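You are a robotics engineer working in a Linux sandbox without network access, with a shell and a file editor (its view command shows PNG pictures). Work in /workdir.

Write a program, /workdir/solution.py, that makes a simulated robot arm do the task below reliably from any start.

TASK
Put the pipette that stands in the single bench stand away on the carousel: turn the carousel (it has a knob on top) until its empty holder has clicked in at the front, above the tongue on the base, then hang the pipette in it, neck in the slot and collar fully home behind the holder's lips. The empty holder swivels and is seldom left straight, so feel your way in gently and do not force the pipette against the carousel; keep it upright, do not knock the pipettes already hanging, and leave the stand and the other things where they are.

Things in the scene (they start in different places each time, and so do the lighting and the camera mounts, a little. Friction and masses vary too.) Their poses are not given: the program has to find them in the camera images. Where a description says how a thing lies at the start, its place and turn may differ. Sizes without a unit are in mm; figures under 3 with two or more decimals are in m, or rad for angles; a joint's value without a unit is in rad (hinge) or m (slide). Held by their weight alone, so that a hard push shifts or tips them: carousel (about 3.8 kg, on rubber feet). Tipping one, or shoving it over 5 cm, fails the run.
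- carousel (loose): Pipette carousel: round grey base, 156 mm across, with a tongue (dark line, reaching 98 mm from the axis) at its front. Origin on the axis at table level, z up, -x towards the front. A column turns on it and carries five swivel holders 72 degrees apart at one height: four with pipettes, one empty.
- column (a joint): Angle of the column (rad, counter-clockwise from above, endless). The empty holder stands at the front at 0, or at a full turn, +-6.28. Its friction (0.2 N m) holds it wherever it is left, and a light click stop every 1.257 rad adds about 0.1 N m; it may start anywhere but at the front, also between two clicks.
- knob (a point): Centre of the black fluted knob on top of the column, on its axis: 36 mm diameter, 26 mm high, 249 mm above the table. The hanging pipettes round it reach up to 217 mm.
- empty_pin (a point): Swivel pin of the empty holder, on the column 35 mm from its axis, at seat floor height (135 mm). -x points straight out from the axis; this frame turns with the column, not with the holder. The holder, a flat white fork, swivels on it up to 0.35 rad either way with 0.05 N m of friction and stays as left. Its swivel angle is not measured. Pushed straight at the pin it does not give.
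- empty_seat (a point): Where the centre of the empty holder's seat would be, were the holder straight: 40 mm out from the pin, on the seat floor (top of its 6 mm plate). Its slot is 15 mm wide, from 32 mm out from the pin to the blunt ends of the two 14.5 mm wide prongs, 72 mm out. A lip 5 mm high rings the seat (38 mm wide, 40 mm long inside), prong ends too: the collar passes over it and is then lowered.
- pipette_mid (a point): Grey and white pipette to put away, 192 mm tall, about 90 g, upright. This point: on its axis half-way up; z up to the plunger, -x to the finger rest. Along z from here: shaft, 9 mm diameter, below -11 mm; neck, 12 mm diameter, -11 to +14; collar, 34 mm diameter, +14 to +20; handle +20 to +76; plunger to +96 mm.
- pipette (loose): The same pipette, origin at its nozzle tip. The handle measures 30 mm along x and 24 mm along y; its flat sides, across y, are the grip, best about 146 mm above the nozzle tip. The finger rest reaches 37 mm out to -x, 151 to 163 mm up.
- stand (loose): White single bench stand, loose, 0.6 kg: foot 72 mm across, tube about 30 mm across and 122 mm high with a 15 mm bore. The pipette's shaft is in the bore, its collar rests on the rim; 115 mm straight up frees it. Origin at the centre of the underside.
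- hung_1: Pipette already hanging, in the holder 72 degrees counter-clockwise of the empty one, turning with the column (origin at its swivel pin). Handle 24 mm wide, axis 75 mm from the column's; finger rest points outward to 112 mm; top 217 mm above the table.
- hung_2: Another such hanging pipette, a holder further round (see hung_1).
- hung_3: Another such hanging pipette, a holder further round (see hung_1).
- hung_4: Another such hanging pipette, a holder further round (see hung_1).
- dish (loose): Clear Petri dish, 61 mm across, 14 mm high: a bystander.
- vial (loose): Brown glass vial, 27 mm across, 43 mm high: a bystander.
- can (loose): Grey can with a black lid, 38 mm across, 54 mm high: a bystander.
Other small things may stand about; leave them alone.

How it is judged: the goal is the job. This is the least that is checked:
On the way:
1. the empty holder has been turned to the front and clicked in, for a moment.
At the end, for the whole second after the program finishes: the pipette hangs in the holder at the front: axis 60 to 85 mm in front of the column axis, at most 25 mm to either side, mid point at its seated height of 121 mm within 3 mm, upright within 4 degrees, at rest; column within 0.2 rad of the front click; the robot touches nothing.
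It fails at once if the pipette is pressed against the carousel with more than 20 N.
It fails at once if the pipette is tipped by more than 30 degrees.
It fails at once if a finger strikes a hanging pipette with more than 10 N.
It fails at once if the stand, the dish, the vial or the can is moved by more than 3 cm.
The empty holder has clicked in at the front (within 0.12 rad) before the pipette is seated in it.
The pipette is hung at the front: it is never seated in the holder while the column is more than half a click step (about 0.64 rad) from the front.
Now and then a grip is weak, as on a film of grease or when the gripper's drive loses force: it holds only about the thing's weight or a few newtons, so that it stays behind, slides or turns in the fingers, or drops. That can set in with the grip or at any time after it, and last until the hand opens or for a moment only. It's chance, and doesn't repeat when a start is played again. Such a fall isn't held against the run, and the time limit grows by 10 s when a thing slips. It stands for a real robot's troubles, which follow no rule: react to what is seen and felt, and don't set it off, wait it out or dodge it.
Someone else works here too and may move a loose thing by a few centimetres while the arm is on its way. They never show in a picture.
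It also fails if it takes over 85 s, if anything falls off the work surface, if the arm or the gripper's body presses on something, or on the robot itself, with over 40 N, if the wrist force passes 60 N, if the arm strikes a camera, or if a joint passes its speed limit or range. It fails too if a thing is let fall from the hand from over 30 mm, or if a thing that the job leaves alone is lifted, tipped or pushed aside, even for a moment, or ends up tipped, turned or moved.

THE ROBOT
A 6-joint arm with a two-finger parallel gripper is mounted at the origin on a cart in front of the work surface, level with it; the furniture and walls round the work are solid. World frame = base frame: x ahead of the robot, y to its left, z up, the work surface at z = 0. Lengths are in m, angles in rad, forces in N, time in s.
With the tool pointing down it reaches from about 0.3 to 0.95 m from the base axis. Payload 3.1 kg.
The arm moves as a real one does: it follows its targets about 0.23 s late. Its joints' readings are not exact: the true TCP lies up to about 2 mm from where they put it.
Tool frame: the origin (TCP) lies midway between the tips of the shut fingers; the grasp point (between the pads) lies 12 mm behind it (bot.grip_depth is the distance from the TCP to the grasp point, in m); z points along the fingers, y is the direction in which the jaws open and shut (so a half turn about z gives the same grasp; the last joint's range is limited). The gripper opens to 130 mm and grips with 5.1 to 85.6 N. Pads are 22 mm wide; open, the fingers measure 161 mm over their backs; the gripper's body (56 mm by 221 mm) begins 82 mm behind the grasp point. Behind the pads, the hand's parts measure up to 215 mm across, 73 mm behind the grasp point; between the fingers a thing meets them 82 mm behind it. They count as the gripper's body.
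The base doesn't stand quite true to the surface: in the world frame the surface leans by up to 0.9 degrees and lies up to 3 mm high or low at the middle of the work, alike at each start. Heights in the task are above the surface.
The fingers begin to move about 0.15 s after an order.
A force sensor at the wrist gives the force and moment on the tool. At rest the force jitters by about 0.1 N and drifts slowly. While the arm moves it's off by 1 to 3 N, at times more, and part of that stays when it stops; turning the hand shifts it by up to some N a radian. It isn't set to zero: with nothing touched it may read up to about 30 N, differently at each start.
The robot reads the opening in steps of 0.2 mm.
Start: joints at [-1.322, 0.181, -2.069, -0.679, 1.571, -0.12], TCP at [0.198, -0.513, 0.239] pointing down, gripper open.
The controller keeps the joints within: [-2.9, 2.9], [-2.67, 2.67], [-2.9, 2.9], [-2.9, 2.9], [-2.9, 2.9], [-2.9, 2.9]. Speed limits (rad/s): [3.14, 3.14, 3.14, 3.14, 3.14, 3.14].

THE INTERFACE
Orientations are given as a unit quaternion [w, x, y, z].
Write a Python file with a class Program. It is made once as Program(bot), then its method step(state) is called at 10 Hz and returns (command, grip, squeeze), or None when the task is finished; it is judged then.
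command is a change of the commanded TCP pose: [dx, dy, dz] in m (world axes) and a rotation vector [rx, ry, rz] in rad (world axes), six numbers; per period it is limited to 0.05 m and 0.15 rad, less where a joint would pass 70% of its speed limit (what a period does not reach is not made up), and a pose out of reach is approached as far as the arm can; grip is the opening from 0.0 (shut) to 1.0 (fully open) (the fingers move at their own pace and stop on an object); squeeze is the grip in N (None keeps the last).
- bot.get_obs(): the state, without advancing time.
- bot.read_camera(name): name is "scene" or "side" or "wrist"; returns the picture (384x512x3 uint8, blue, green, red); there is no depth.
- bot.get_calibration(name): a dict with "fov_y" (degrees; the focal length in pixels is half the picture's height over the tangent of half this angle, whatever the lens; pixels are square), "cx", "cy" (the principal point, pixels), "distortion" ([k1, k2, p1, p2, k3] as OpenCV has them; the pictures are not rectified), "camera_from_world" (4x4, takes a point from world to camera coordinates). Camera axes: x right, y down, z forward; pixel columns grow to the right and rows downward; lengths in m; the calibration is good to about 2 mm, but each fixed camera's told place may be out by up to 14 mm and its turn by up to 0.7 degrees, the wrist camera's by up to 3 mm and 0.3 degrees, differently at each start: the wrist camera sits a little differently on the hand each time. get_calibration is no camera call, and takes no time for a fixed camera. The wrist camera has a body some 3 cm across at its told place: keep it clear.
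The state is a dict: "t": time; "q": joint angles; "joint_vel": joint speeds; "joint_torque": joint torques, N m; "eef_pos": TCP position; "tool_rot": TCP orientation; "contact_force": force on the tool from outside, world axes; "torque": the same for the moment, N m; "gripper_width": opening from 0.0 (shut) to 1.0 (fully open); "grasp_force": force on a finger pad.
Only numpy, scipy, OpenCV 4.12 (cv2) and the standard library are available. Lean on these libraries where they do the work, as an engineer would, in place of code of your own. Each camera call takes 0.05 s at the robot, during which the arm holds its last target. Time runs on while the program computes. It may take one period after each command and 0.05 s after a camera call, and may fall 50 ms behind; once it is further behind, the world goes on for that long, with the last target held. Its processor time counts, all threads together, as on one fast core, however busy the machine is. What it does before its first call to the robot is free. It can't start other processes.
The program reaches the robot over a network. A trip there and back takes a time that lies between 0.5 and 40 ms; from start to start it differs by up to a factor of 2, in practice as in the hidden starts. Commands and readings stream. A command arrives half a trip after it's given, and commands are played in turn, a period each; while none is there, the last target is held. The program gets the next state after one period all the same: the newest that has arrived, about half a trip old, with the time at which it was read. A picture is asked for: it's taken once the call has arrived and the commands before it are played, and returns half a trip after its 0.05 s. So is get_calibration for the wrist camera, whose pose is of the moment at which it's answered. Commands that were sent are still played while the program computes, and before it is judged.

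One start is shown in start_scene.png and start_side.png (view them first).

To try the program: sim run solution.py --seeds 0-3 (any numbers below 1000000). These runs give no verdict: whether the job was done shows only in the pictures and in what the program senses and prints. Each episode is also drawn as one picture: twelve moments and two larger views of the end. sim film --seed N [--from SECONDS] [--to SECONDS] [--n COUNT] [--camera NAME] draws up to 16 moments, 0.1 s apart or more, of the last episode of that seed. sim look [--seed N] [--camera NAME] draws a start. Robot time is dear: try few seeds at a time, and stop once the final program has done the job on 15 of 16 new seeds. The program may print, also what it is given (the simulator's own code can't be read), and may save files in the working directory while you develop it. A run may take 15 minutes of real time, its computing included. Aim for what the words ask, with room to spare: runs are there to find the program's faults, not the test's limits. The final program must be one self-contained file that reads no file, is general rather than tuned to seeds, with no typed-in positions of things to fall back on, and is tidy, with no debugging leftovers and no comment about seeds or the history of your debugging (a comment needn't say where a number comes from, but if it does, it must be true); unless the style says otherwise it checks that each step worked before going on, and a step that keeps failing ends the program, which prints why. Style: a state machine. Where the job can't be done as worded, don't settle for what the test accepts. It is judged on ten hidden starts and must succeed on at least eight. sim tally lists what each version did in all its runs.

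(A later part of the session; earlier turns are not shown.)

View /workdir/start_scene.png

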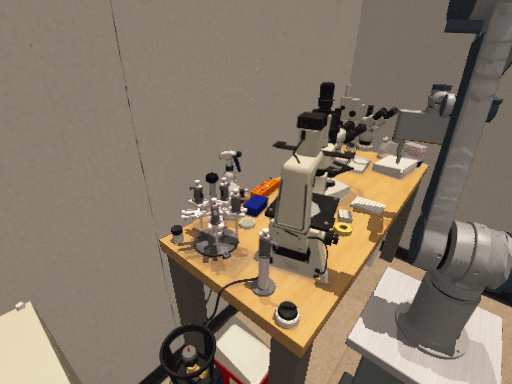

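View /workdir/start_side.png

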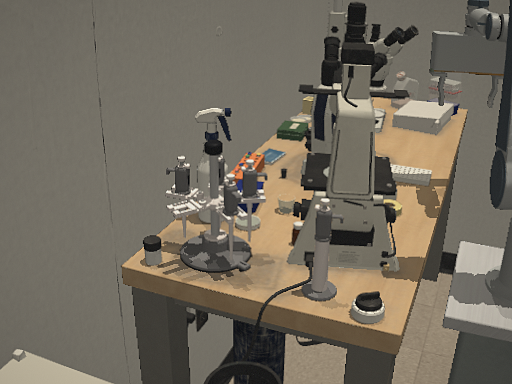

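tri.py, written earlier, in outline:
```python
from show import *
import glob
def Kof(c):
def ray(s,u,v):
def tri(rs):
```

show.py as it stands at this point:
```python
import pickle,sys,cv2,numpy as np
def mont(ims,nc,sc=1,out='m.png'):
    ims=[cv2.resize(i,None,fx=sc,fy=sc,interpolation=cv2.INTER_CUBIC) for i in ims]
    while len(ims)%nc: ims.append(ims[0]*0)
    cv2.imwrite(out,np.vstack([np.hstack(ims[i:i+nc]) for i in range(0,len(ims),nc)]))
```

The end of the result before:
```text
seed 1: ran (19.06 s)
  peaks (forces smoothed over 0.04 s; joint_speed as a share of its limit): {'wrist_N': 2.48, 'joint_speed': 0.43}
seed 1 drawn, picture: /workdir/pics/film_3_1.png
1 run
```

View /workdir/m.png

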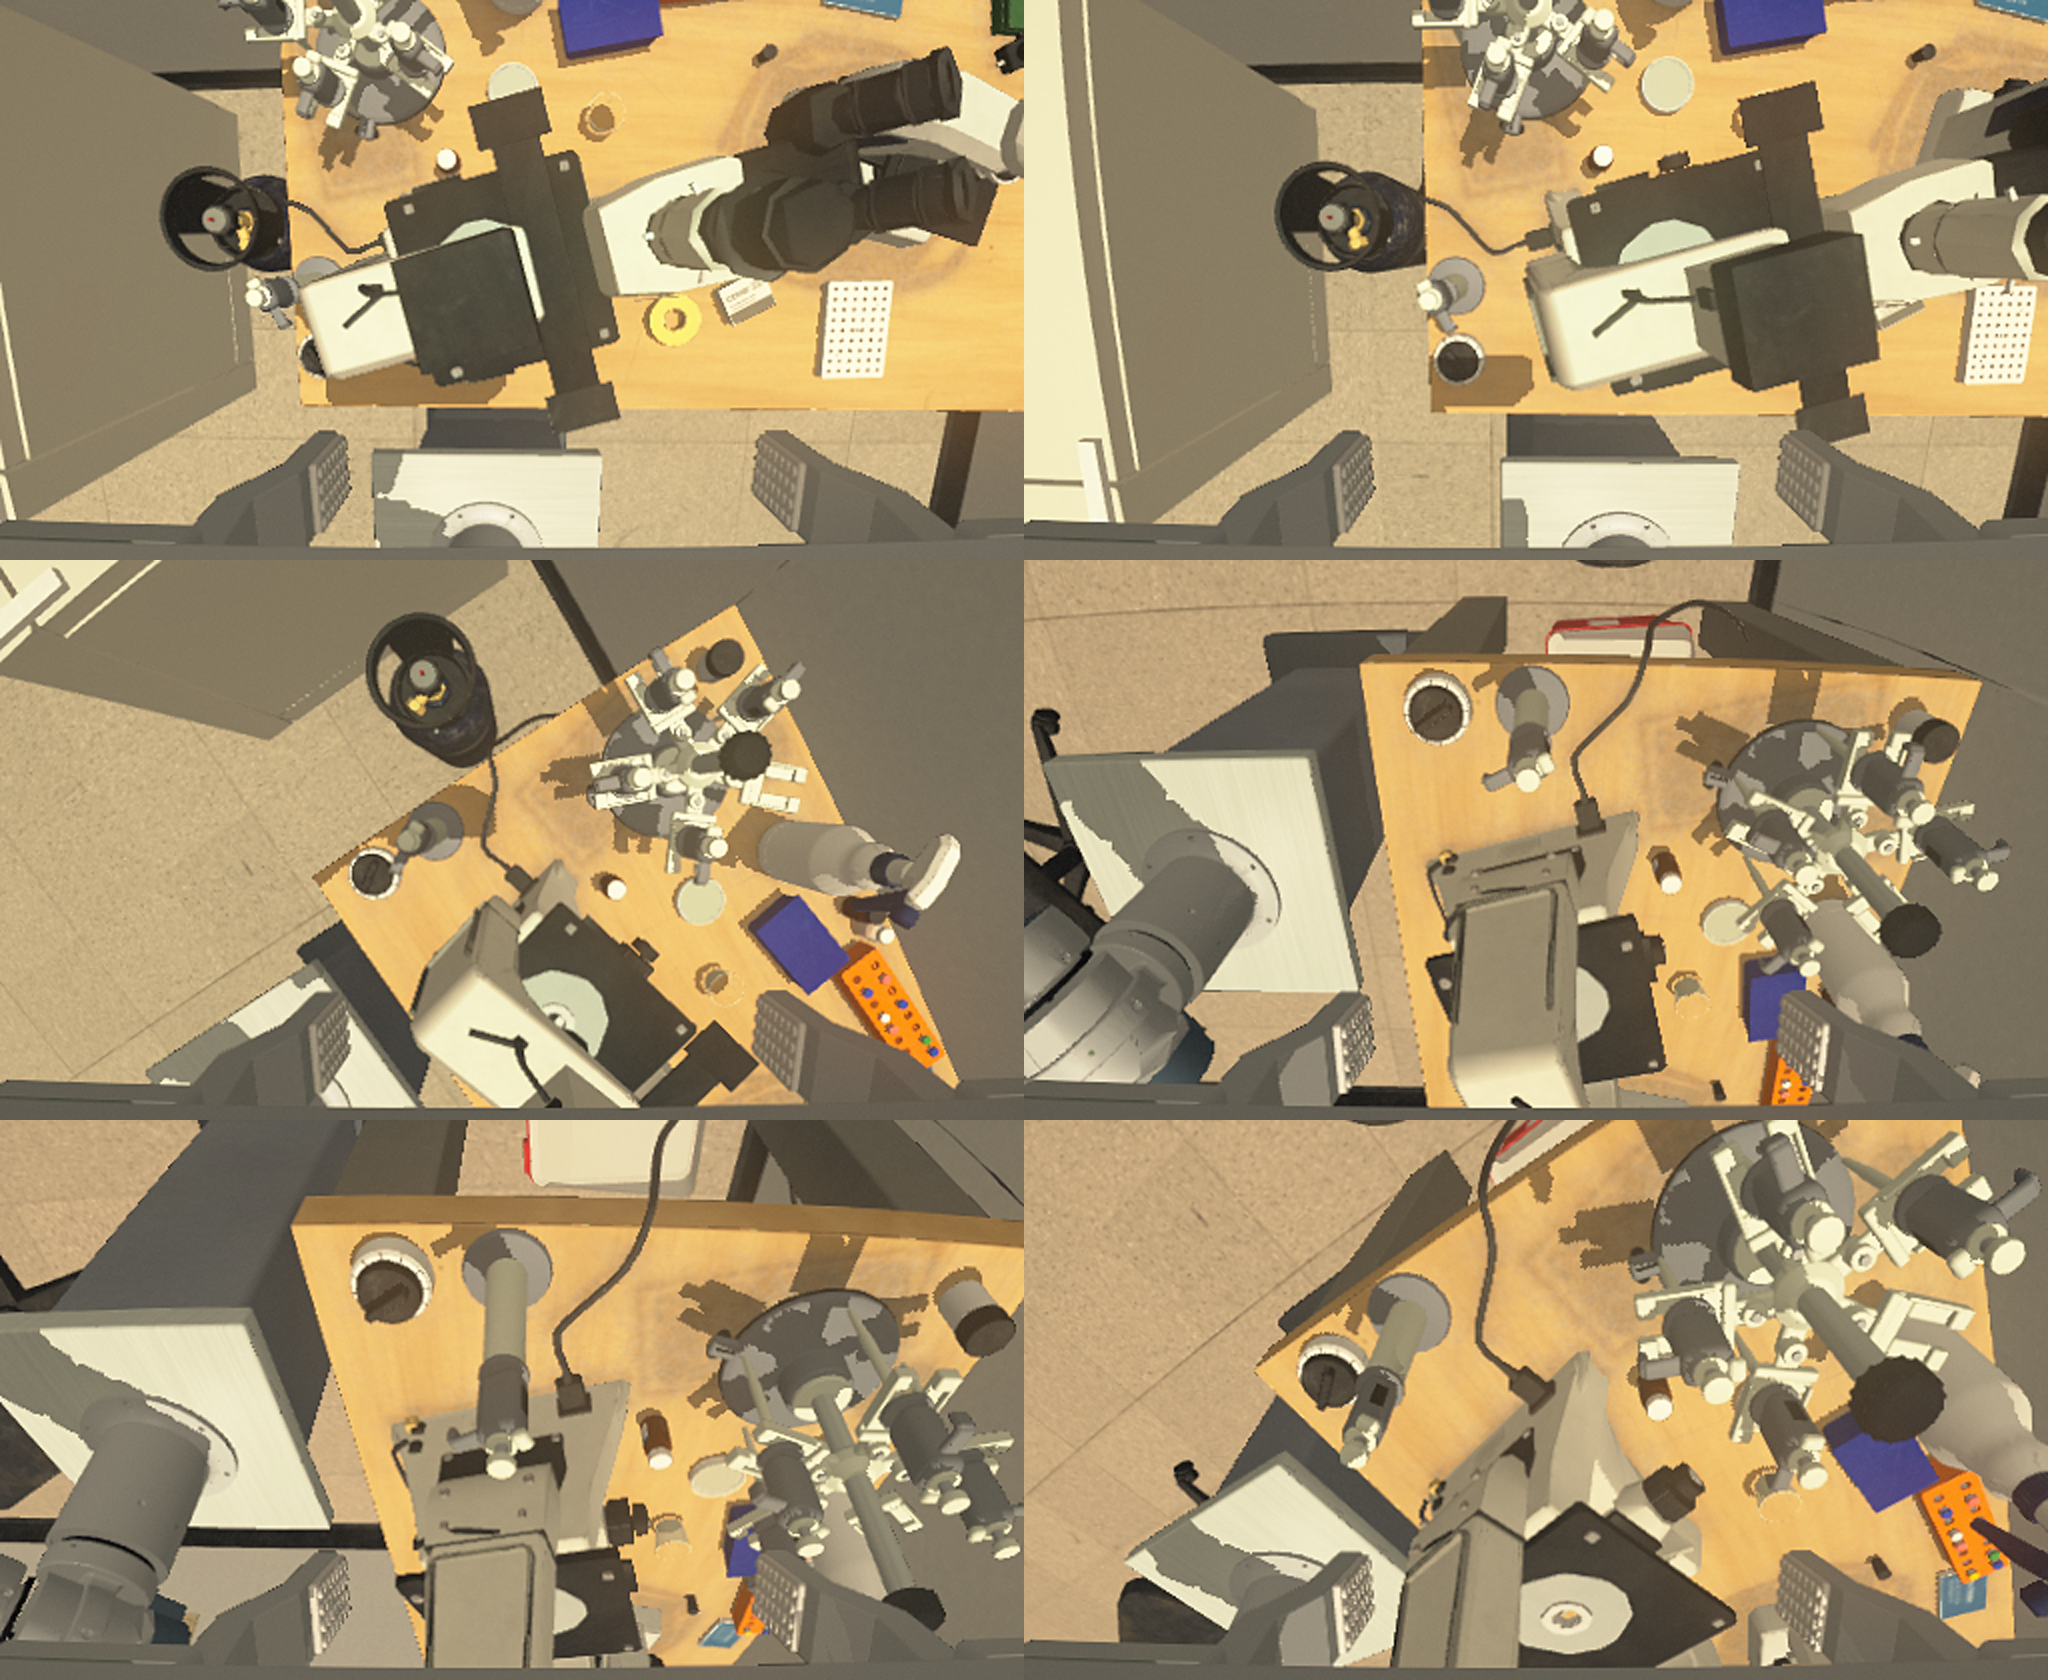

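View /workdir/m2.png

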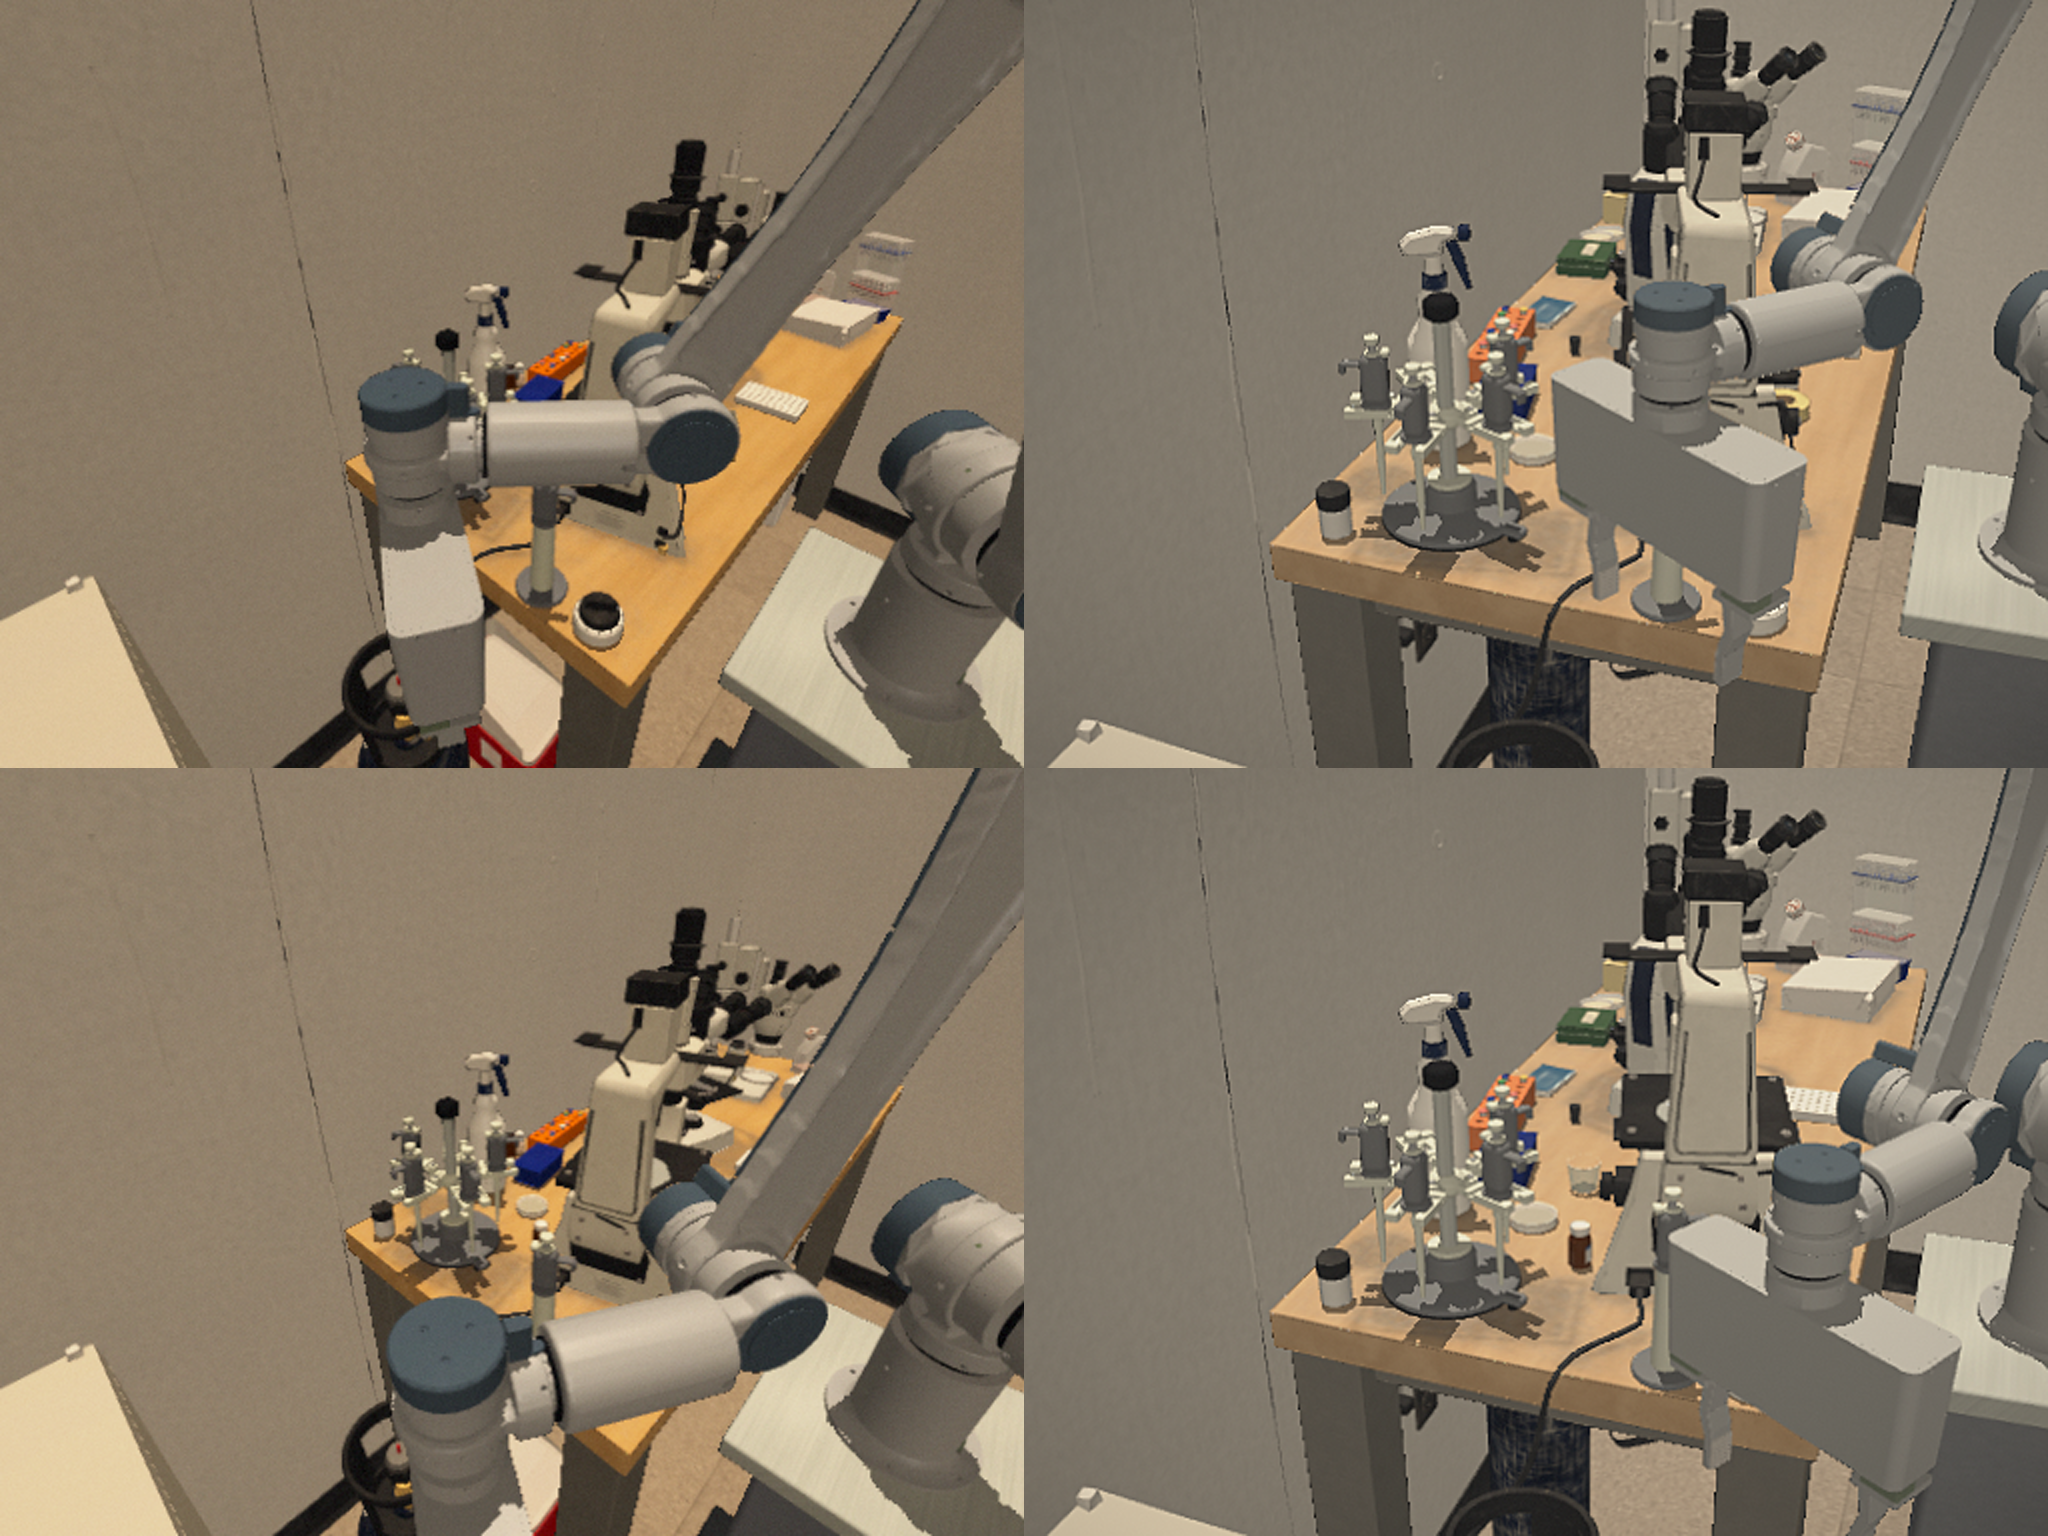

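```bash
cd /workdir; cat > t3.py <<'E'
from tri import *
from scipy.optimize import least_squares
log,sh=pickle.load(open(glob.glob('data/geo_*')[0],'rb'))
w=[s for s in sh if s['n']=='wrist'];f=[s for s in sh if s['n']!='wrist']
def proj(s,P):
    c=s['cal'];T=c['camera_from_world'];P=np.array(P,float).reshape(-1,3)@T[:3,:3].T+T[:3,3]
    return cv2.projectPoints(P,np.zeros(3),np.zeros(3),Kof(c),np.array(c['distortion']))[0][:,0]
def r(u,v): i=int(v//560)*2+int(u//1024);return ray(w[i],(u%1024+.5)/2-.5,(v%560+.5)/2-.5)
for n,p in dict(lampA=[(387,263),(1728,258)],lampB=[(511,226),(1861,233)],lampC=[(548,360),(1880,358)],lampD=[(422,387),(1750,391)],shA=[(298,280),(1543,292),(416,1022),(1557,1075)],shD=[(330,380),(1570,388),(1457,1082)],bar=[(469,104),(1738,98)],bar2=[(542,86),(1815,81),(718,1019)],colb=[(1568,887),(552,1541),(1524,1525)],colb2=[(1462,906),(428,1553)],screw=[(408,209),(1595,208),(570,928),(1627,946),(1591,1535)],camtop=[(810,215)],pl=[(256,297),(1429,299),(412,842),(1527,778),(501,1466),(1356,1455)],knob=[(745,755),(1910,930),(1897,1396)],base=[(1636,814),(627,1383),(1585,1350)],spray=[(935,870)]).items():
    if len(p)>1:
        P=tri([r(*a) for a in p]);print(n,P,'t,n',round(P[0]*.966+P[1]*.259,3),round(-P[0]*.259+P[1]*.966,3))
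out=[]
for i,s in enumerate(f):
    im=cv2.resize(s['im'],None,fx=2,fy=2,interpolation=cv2.INTER_CUBIC)
    p=s['st']['eef_pos'];q1=s['st']['q'][0];e=np.array([np.cos(q1),np.sin(q1),0]);l=np.array([-e[1],e[0],0]);z=np.array([0,0,1.])
    a=np.linspace(0,6.283,40)[:,None]
    top=[(403,393),(1674,298),(447,1343),(1816,1162)][i];top=np.array([top[0]%1024,top[1]%768])
    off=top-(proj(s,p+z*.295)[0]+.5)*2;print(off)
    def circ(c,u,v,R,col): cv2.polylines(im,[((proj(s,c+R*(np.cos(a)*u+np.sin(a)*v))+.5)*2+off).astype(np.int32)],True,col,1)
    circ(p+z*.295,e,l,.027,(0,0,255))
    for d in (.02,-.066,-.115): circ(p+z*.245-.19*e+d*l,e,z,.034,(0,255,255))
    out.append(im)
mont(out,2)
E
python3 t3.py
```

View /workdir/m.png

```text
lampA [0.4191 0.0276 0.4587] t,n 0.412 -0.082
lampB [ 0.4341 -0.0347  0.4569] t,n 0.41 -0.146
lampC [ 0.3702 -0.0541  0.4525] t,n 0.344 -0.148
lampD [0.3559 0.0121 0.4577] t,n 0.347 -0.08
shA [0.3899 0.1087 0.3894] t,n 0.405 0.004
shD [0.3383 0.0914 0.3672] t,n 0.35 0.001
bar [ 0.5154 -0.0073  0.3529] t,n 0.496 -0.141
bar2 [ 0.5316 -0.0554  0.3089] t,n 0.499 -0.191
colb [0.4157 0.097  0.1814] t,n 0.427 -0.014
colb2 [0.3256 0.1017 0.1985] t,n 0.341 0.014
screw [0.4596 0.062  0.1943] t,n 0.46 -0.059
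pl [0.38   0.208  0.2057] t,n 0.421 0.103
knob [0.6506 0.1189 0.2536] t,n 0.659 -0.054
base [0.4902 0.1016 0.0155] t,n 0.5 -0.029
[ 0.3305 17.5732]
[ 0.0893 13.3613]
[-2.5396 11.0495]
[-3.0689 10.0953]
```

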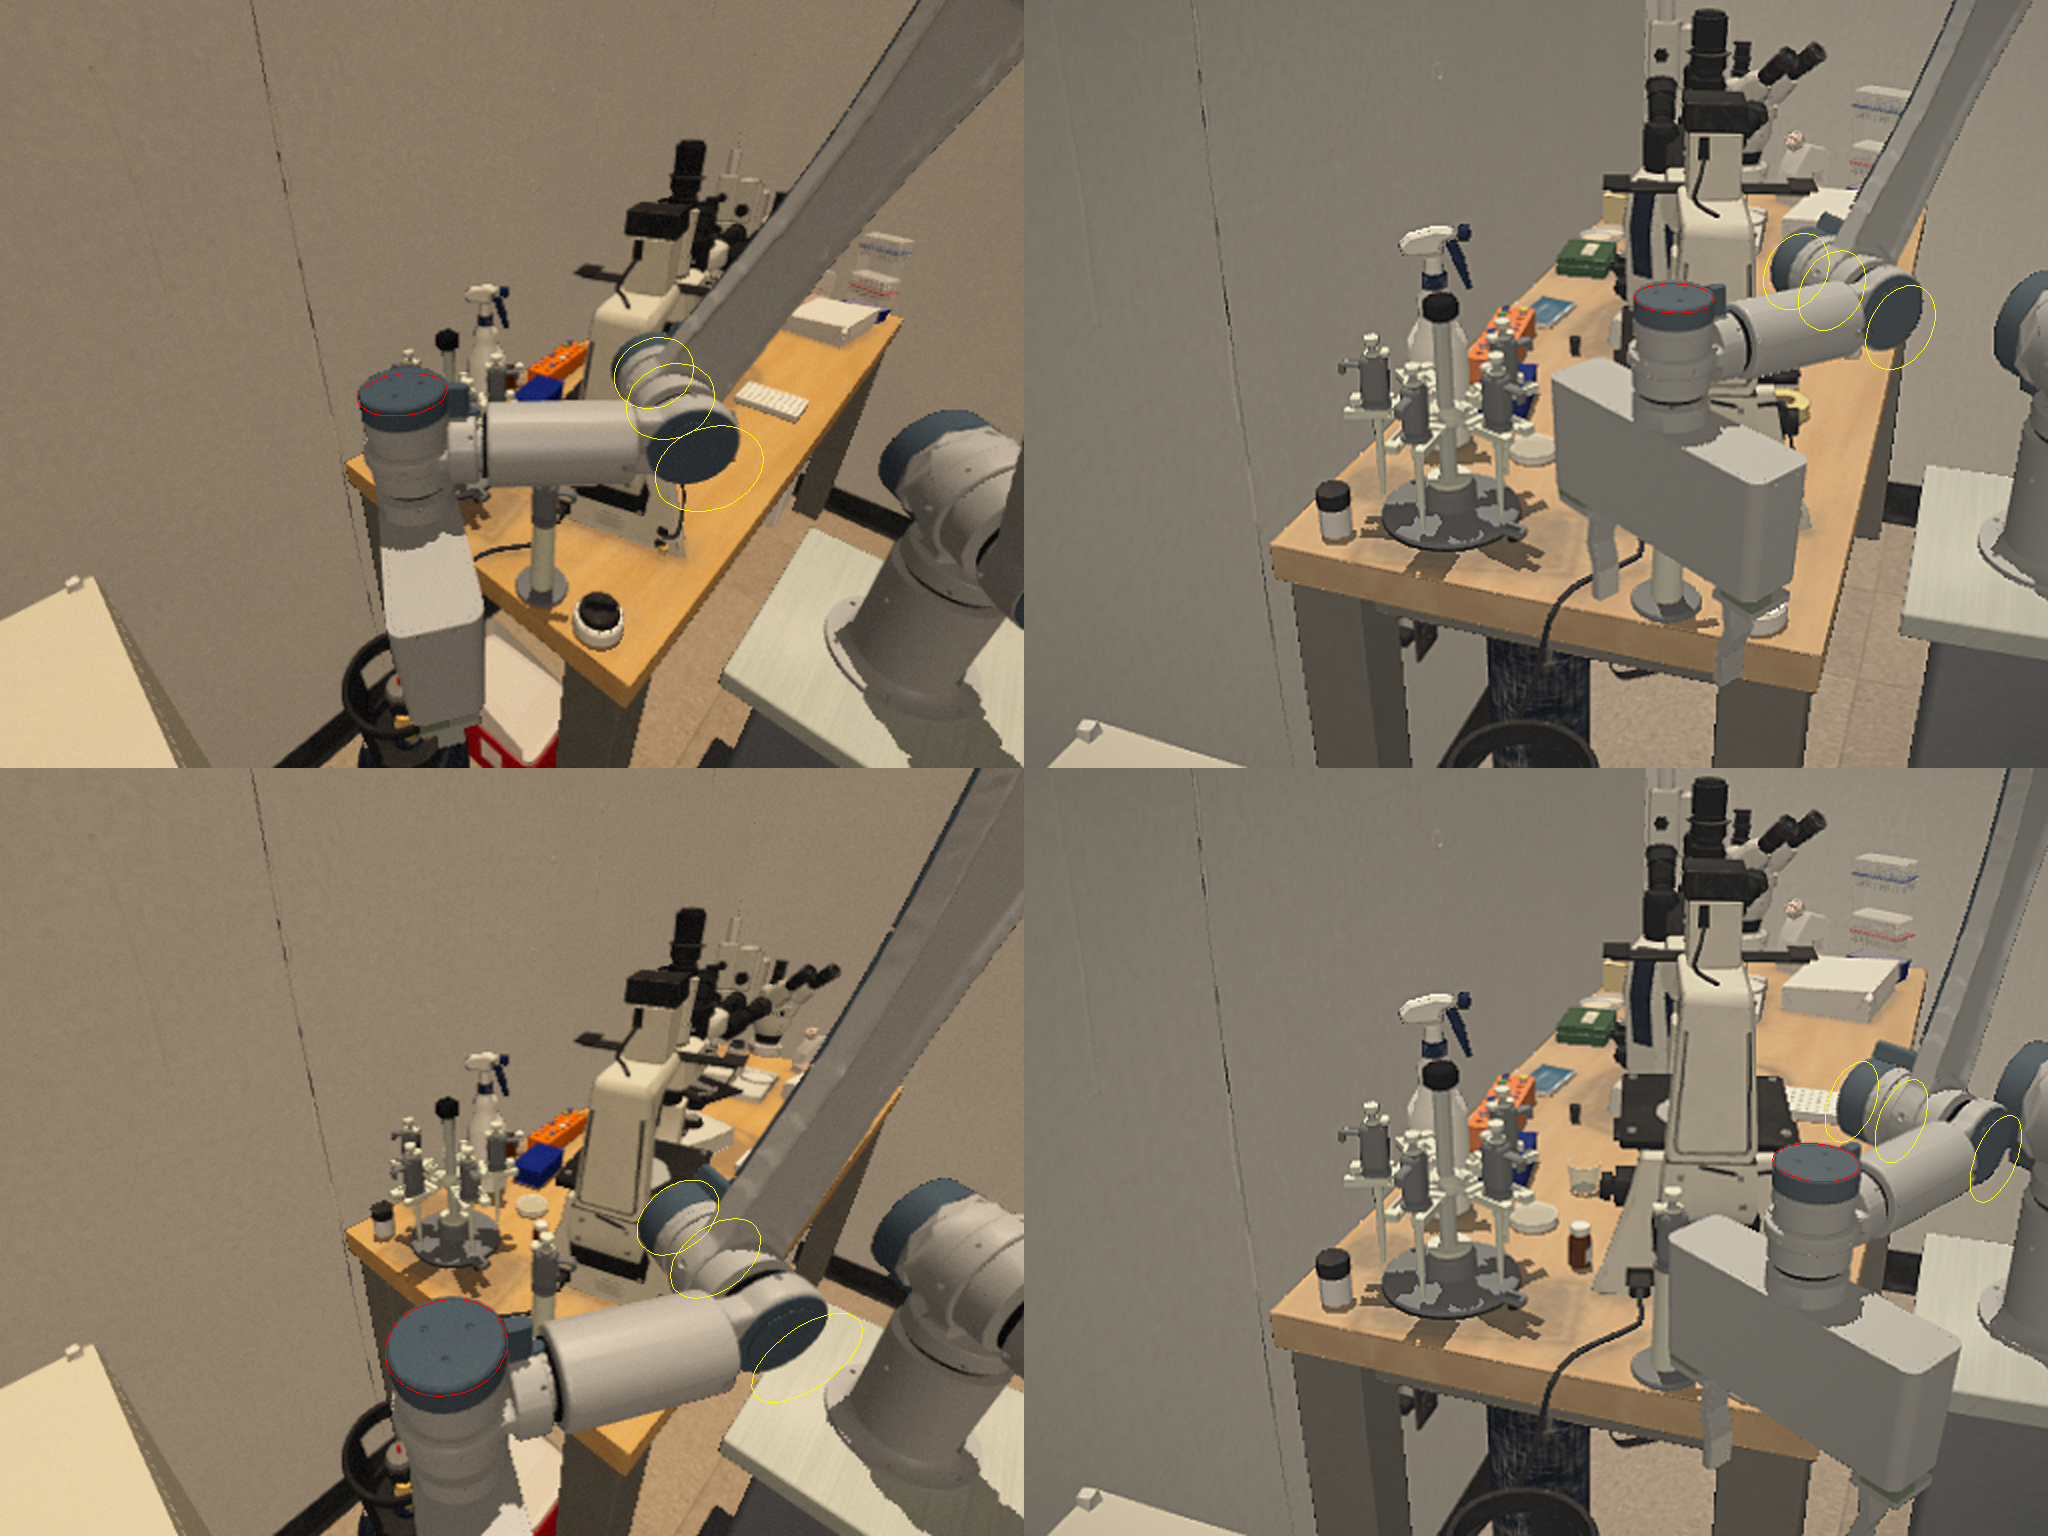

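```bash
cd /workdir; cat > clr.py <<'E'
import numpy as np
from scipy.spatial.transform import Rotation as Rot
def down(y,t): return (Rot.from_euler('z',y)*Rot.from_euler('y',t)*Rot.from_euler('x',np.pi)).as_matrix()
M=Rot.from_euler('z',np.radians(15)).as_matrix()
B=np.array([[[.344,-.15,0],[.413,-.08,.459]],[[.342,-.18,0],[.415,.005,.362]],[[.338,-.18,0],[.425,.014,.27]],[[.335,-.3,0],[.43,.021,.2]],[[.27,-.195,.3],[.5,-.14,.34]],[[.28,-.25,0],[.475,-.04,.2]]])
def sd(P):
    P=P@M;d=np.maximum(B[None,:,0]-P[:,None],P[:,None]-B[None,:,1]);return (np.linalg.norm(np.maximum(d,0),axis=2)+np.minimum(d.max(2),0)).min(1)
body=np.array([[x,y,z] for x in(-.028,0,.028) for y in np.linspace(-.111,.111,17) for z in np.linspace(-.09,-.19,7)])
def clear(g,y,t,knob=None):
    R=down(y,t);z=R[:,2];p=g+.0115*z;w=p-.245*z
    q1=np.arctan2(w[1],w[0])-np.arcsin(.066/np.hypot(*w[:2]));l=np.array([-np.sin(q1),np.cos(q1),0]);e=np.array([l[1],-l[0],0])
    a=np.cross(z,l);a/=np.linalg.norm(a);j=w-.19*a
    r,h=j@e,j[2]-.241;D=np.hypot(r,h);ang=np.arctan2(h,r)+np.arccos(np.clip((.4694**2+D*D-.349**2)/(2*.4694*D),-1,1));el=.4694*(np.cos(ang)*e+[0,0,np.sin(ang)])+[0,0,.241]
    u=np.linspace(0,1,12)[:,None]
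    arm=np.vstack([w+(j-w)*u,j-l*.1*u,(j-.078*l)*(1-u)+(el-.012*l)*u,w+z*(u*.1-.04)])
    hb=p+body@R.T;cam=p+R@[.066,-.015,-.177]
    c=[sd(arm).min()-.033,min(sd(hb).min(),sd(cam[None])[0]-.02)]
    if knob is not None:
        d=np.c_[np.hypot(*(hb[:,:2]-knob).T)-.018,hb[:,2]-.264];c.append((np.linalg.norm(np.maximum(d,0),axis=1)+np.minimum(d.max(1),0)).min())
    return min(c)
def table(n,f,ys,ts):
    print(n);print('t\\yaw',' '.join('%4d'%y for y in ys))
    for t in ts: print('%5d'%t,' '.join('%4d'%(1000*f(np.radians(y),np.radians(t))) for y in ys))
if __name__=='__main__':
  ys=range(-75,181,15);ts=(0,10,15,20,30,40)
  for c in ([.627,.098],[.60,.08]):
    c=np.array(c);table('knob %s'%c,lambda y,t:clear(np.r_[c,.254],y,t),ys,ts)
    for a in (140,170):
      u=np.array([np.cos(np.radians(a)),np.sin(np.radians(a))])
      table('seat %d'%a,lambda y,t:min(clear(np.r_[c+u*r,.175+h],y,t,c) for r,h in((.075,0),(.1,.012),(.13,.012))),ys,ts)
  for s in([.4,.222],[.37,.19]):
    table('stand %s'%s,lambda y,t:min(clear(np.r_[s,.16+h],y,t) for h in (0,.06,.12)),ys,ts)
    table('cap',lambda y,t:clear(np.r_[s,.208],y,t),ys,ts[:1])
E
python3 clr.py
```

```text
knob [0.627 0.098]
t\yaw  -75  -60  -45  -30  -15    0   15   30   45   60   75   90  105  120  135  150  165  180
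    0   -2   -2   -2   -2   -2   -2   -2   -2   -2   -2   -2   -2   -2   -2   -2   -2   -2   -2
   10    2   13   24   33   41   45   45   43   38   29   18    5   -7  -20  -29  -35  -39  -40
   15    4   22   38   47   59   64   65   61   54   42   29   10   -9  -30  -42  -48  -56  -61
   20    7   31   38   52   74   78   79   75   67   56   40   16   -9  -25  -30  -38  -49  -49
   30   14   34   42   63   88   96   96   94   88   79   61   35    9   -1   -9  -21  -37  -33
   40   19   34   49   73   94   94   94   96   97   94   81   59   32    0  -36  -51  -39  -46
seat 140
t\yaw  -75  -60  -45  -30  -15    0   15   30   45   60   75   90  105  120  135  150  165  180
    0  -35  -35  -35  -35  -35  -35  -35  -35  -35  -35  -35  -35  -35  -35  -35  -35  -35  -35
   10  -61  -52  -45  -41  -35  -28  -20  -14  -15  -14  -12   -9   -8   -8  -11  -15  -20  -27
   15  -63  -57  -43  -34  -26  -12  -10  -12   -3   -5    2    3    4   -8  -21  -31  -38  -35
   20  -61  -55  -42  -27   -9  -10  -12  -15   -5   -3   14   16    0  -17  -34  -37  -26  -21
   30  -62  -52  -25  -15  -12   -9  -11   -9   -7   10   28   21   -9  -38  -42  -22   -6   -8
   40  -59  -40  -10  -15  -12  -11  -12  -10    2   24   42   32  -13  -22  -33  -17  -14  -18
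seat 170
t\yaw  -75  -60  -45  -30  -15    0   15   30   45   60   75   90  105  120  135  150  165  180
    0  -47  -47  -47  -47  -47  -47  -47  -47  -47  -47  -47  -47  -47  -47  -47  -47  -47  -47
   10  -50  -59  -64  -59  -51  -46  -43  -44  -42  -36  -31  -28  -27  -27  -29  -23  -20  -22
   15  -52  -65  -54  -43  -32  -30  -30  -33  -28  -27  -20  -15  -14  -16  -24  -26  -23  -32
   20  -55  -59  -42  -29  -23  -20  -21  -22  -20  -15   -9   -3  -12  -21  -25  -34  -28  -35
   30  -65  -43  -28  -17  -10  -15  -12   -9  -11   -9   -7   10  -14  -37  -27  -36  -34  -36
   40  -61  -39  -22  -15  -10  -15  -12  -11  -12  -10    2   10  -27  -36  -23  -40  -34  -35
knob [0.6  0.08]
t\yaw  -75  -60  -45  -30  -15    0   15   30   45   60   75   90  105  120  135  150  165  180
    0   -4   -4   -4   -4   -4   -4   -4   -4   -4   -4   -4   -4   -4   -4   -4   -4   -4   -4
   10    1    3   10   11   25   28   28   25   20   12    3   -5  -13  -22  -29  -35  -39  -41
   15    4    5   12   17   38   49   50   46   37   24    9   -6  -19  -32  -44  -45  -39  -35
   20    3    4    7   22   45   68   69   64   54   39   17   -6  -25  -31  -36  -36  -28  -23
   30   -9    3   11   32   57   86   92   88   79   65   39    6   -5   -7  -15  -21  -23  -25
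   40  -10    5   18   42   69   98   98   97   93   84   66   30   17   -2  -38  -22  -26  -43
seat 140
t\yaw  -75  -60  -45  -30  -15    0   15   30   45   60   75   90  105  120  135  150  165  180
    0  -40  -40  -40  -40  -40  -40  -40  -40  -40  -40  -40  -40  -40  -40  -40  -40  -40  -40
   10  -43  -52  -61  -59  -55  -49  -42  -35  -28  -23  -18  -15  -14  -15  -16  -15  -17  -17
   15  -44  -59  -57  -48  -35  -30  -28  -24  -22  -14   -7   -3   -1   -9  -20  -17   -9  -20
   20  -47  -62  -49  -31  -25  -19  -12  -15   -5   -3    3    9    0  -19  -20  -15  -16  -22
   30  -56  -50  -32  -18  -12   -9  -11   -9   -7   10   28   15  -11  -35  -10  -19  -25  -27
   40  -62  -46  -25  -15  -12  -11  -12  -10    2   24   42   14  -20  -31   -8  -19  -34  -35
seat 170
t\yaw  -75  -60  -45  -30  -15    0   15   30   45   60   75   90  105  120  135  150  165  180
    0  -29  -33  -30  -30  -20  -20  -20  -20  -20  -20  -20  -29  -29  -33  -30  -30  -20  -20
   10  -29  -36  -42  -49  -55  -54  -54  -53  -47  -41  -36  -30  -29  -36  -36  -36  -33  -38
   15  -30  -43  -54  -48  -44  -42  -43  -46  -42  -33  -26  -21  -29  -34  -34  -35  -36  -34
   20  -35  -51  -48  -39  -34  -32  -27  -29  -36  -24  -15  -11  -27  -33  -35  -36  -35  -43
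   30  -52  -52  -37  -16  -11  -15  -12  -11  -11   -9   -7   -1  -16  -30  -36  -36  -36  -43
   40  -63  -49  -22  -16  -10  -15  -12  -11  -12  -10    2    3  -29  -25  -39  -40  -40  -47
stand [0.4, 0.222]
t\yaw  -75  -60  -45  -30  -15    0   15   30   45   60   75   90  105  120  135  150  165  180
    0   39   41   17   -1  -12   -9   -9   16   37   50   50   50   50   41   17   -1  -12   -9
   10   25   20    0  -12   -7   -7    4   29   35   35   36   38   42   48   29    8   -6   -6
   15   19    6  -13  -18  -11   -9   12   36   38   36   35   36   41   49   35   13   -2   -7
   20    1   -7  -23  -19  -12   -9   19   44   47   44   41   39   42   51   41   18    1  -10
   30  -29  -28  -27  -15  -10    4   33   58   64   65   63   56   52   60   54   29    8   -6
   40  -46  -32  -30  -29  -11   18   47   68   81   84   86   81   70   73   66   38   15   -2
cap
t\yaw  -75  -60  -45  -30  -15    0   15   30   45   60   75   90  105  120  135  150  165  180
    0   40   44   23    7   -2    0    0   23   40   56   67   72   70   44   23    7   -2    0
stand [0.37, 0.19]
t\yaw  -75  -60  -45  -30  -15    0   15   30   45   60   75   90  105  120  135  150  165  180
    0   -1   12    1  -14  -31  -31  -31  -20   -1   11   26   38   45   25    1  -14  -31  -31
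   10  -13    4   -9  -27  -37  -32  -27  -10    7   25   40   52   59   39   15   -4  -25  -27
   15  -13   -5  -22  -35  -32  -27  -25   -3   14   32   48   59   67   46   22    0  -18  -26
   20  -24  -19  -34  -35  -35  -26  -17    3   21   39   52   59   70   54   30    5  -12  -26
   30  -41  -33  -35  -40  -39  -28   -3   17   36   54   53   55   66   68   44   19   -2  -25
   40  -51  -35  -42  -40  -31  -19   10   31   50   68   70   65   69   82   58   32    6  -12
cap
t\yaw  -75  -60  -45  -30  -15    0   15   30   45   60   75   90  105  120  135  150  165  180
    0    1   14   11   -5  -27  -24  -28  -10    8   20   31   42   48   30   11   -5  -27  -24
```

```bash
cd /workdir; cat base.txt > ex3.py; cat >> ex3.py <<'E'
class Program(Base):
    name='sv'
    def run(s):
        yield from s.move([.2,-.51,.58],-1.0,v=.6)
        yield from s.sync()
        yield from s.move([.42,-.22,.58],0,v=.6,w=1.4)
        yield from s.move([.5,.17,.56],(1.2,.1),v=.6,w=1.4)
        yield from s.move([.5,.17,.42],(1.57,.1),v=.5)
        yield from s.shot()
        yield from s.move([.58,.10,.32],(0,.0),w=1.4)
        yield from s.shot()
        yield from s.move([.63,.11,.31],(1.4,.0),w=1.4)
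        yield from s.shot()
        yield from s.move([.46,.20,.30],(1.4,.3))
        yield from s.shot()
        yield from s.move([.39,.215,.27],(1.4,0))
        yield from s.shot()
E
sim run ex3.py --seeds 2-7;python3 -c "
from show import *
import glob
ims=[]
for f in sorted(glob.glob('data/sv_*')):
    log,sh=pickle.load(open(f,'rb')); ims+=[s['im'][:280] for s in sh]
mont(ims,5,.8)
print(len(ims))
"
```

View /workdir/m.png

```text
seed 2: ran (14.27 s)
  peaks (forces smoothed over 0.04 s; joint_speed as a share of its limit): {'wrist_N': 2.83, 'joint_speed': 0.44}
seed 3: ran (14.19 s)
  peaks (forces smoothed over 0.04 s; joint_speed as a share of its limit): {'wrist_N': 2.83, 'joint_speed': 0.44}
seed 4: ran (14.15 s)
  peaks (forces smoothed over 0.04 s; joint_speed as a share of its limit): {'wrist_N': 2.83, 'joint_speed': 0.44}
seed 5: ran (14.27 s)
  peaks (forces smoothed over 0.04 s; joint_speed as a share of its limit): {'wrist_N': 2.83, 'joint_speed': 0.44}
seed 6: ran (14.26 s)
  peaks (forces smoothed over 0.04 s; joint_speed as a share of its limit): {'wrist_N': 2.83, 'joint_speed': 0.44}
seed 7: ran (14.17 s)
  peaks (forces smoothed over 0.04 s; joint_speed as a share of its limit): {'wrist_N': 2.83, 'joint_speed': 0.44}
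seed 2 drawn, picture: /workdir/pics/film_9_2.png
seed 3 drawn, picture: /workdir/pics/film_9_3.png
seed 4 drawn, picture: /workdir/pics/film_9_4.png
seed 5 drawn, picture: /workdir/pics/film_9_5.png
seed 6 drawn, picture: /workdir/pics/film_9_6.png
seed 7 drawn, picture: /workdir/pics/film_9_7.png
6 run
30
```

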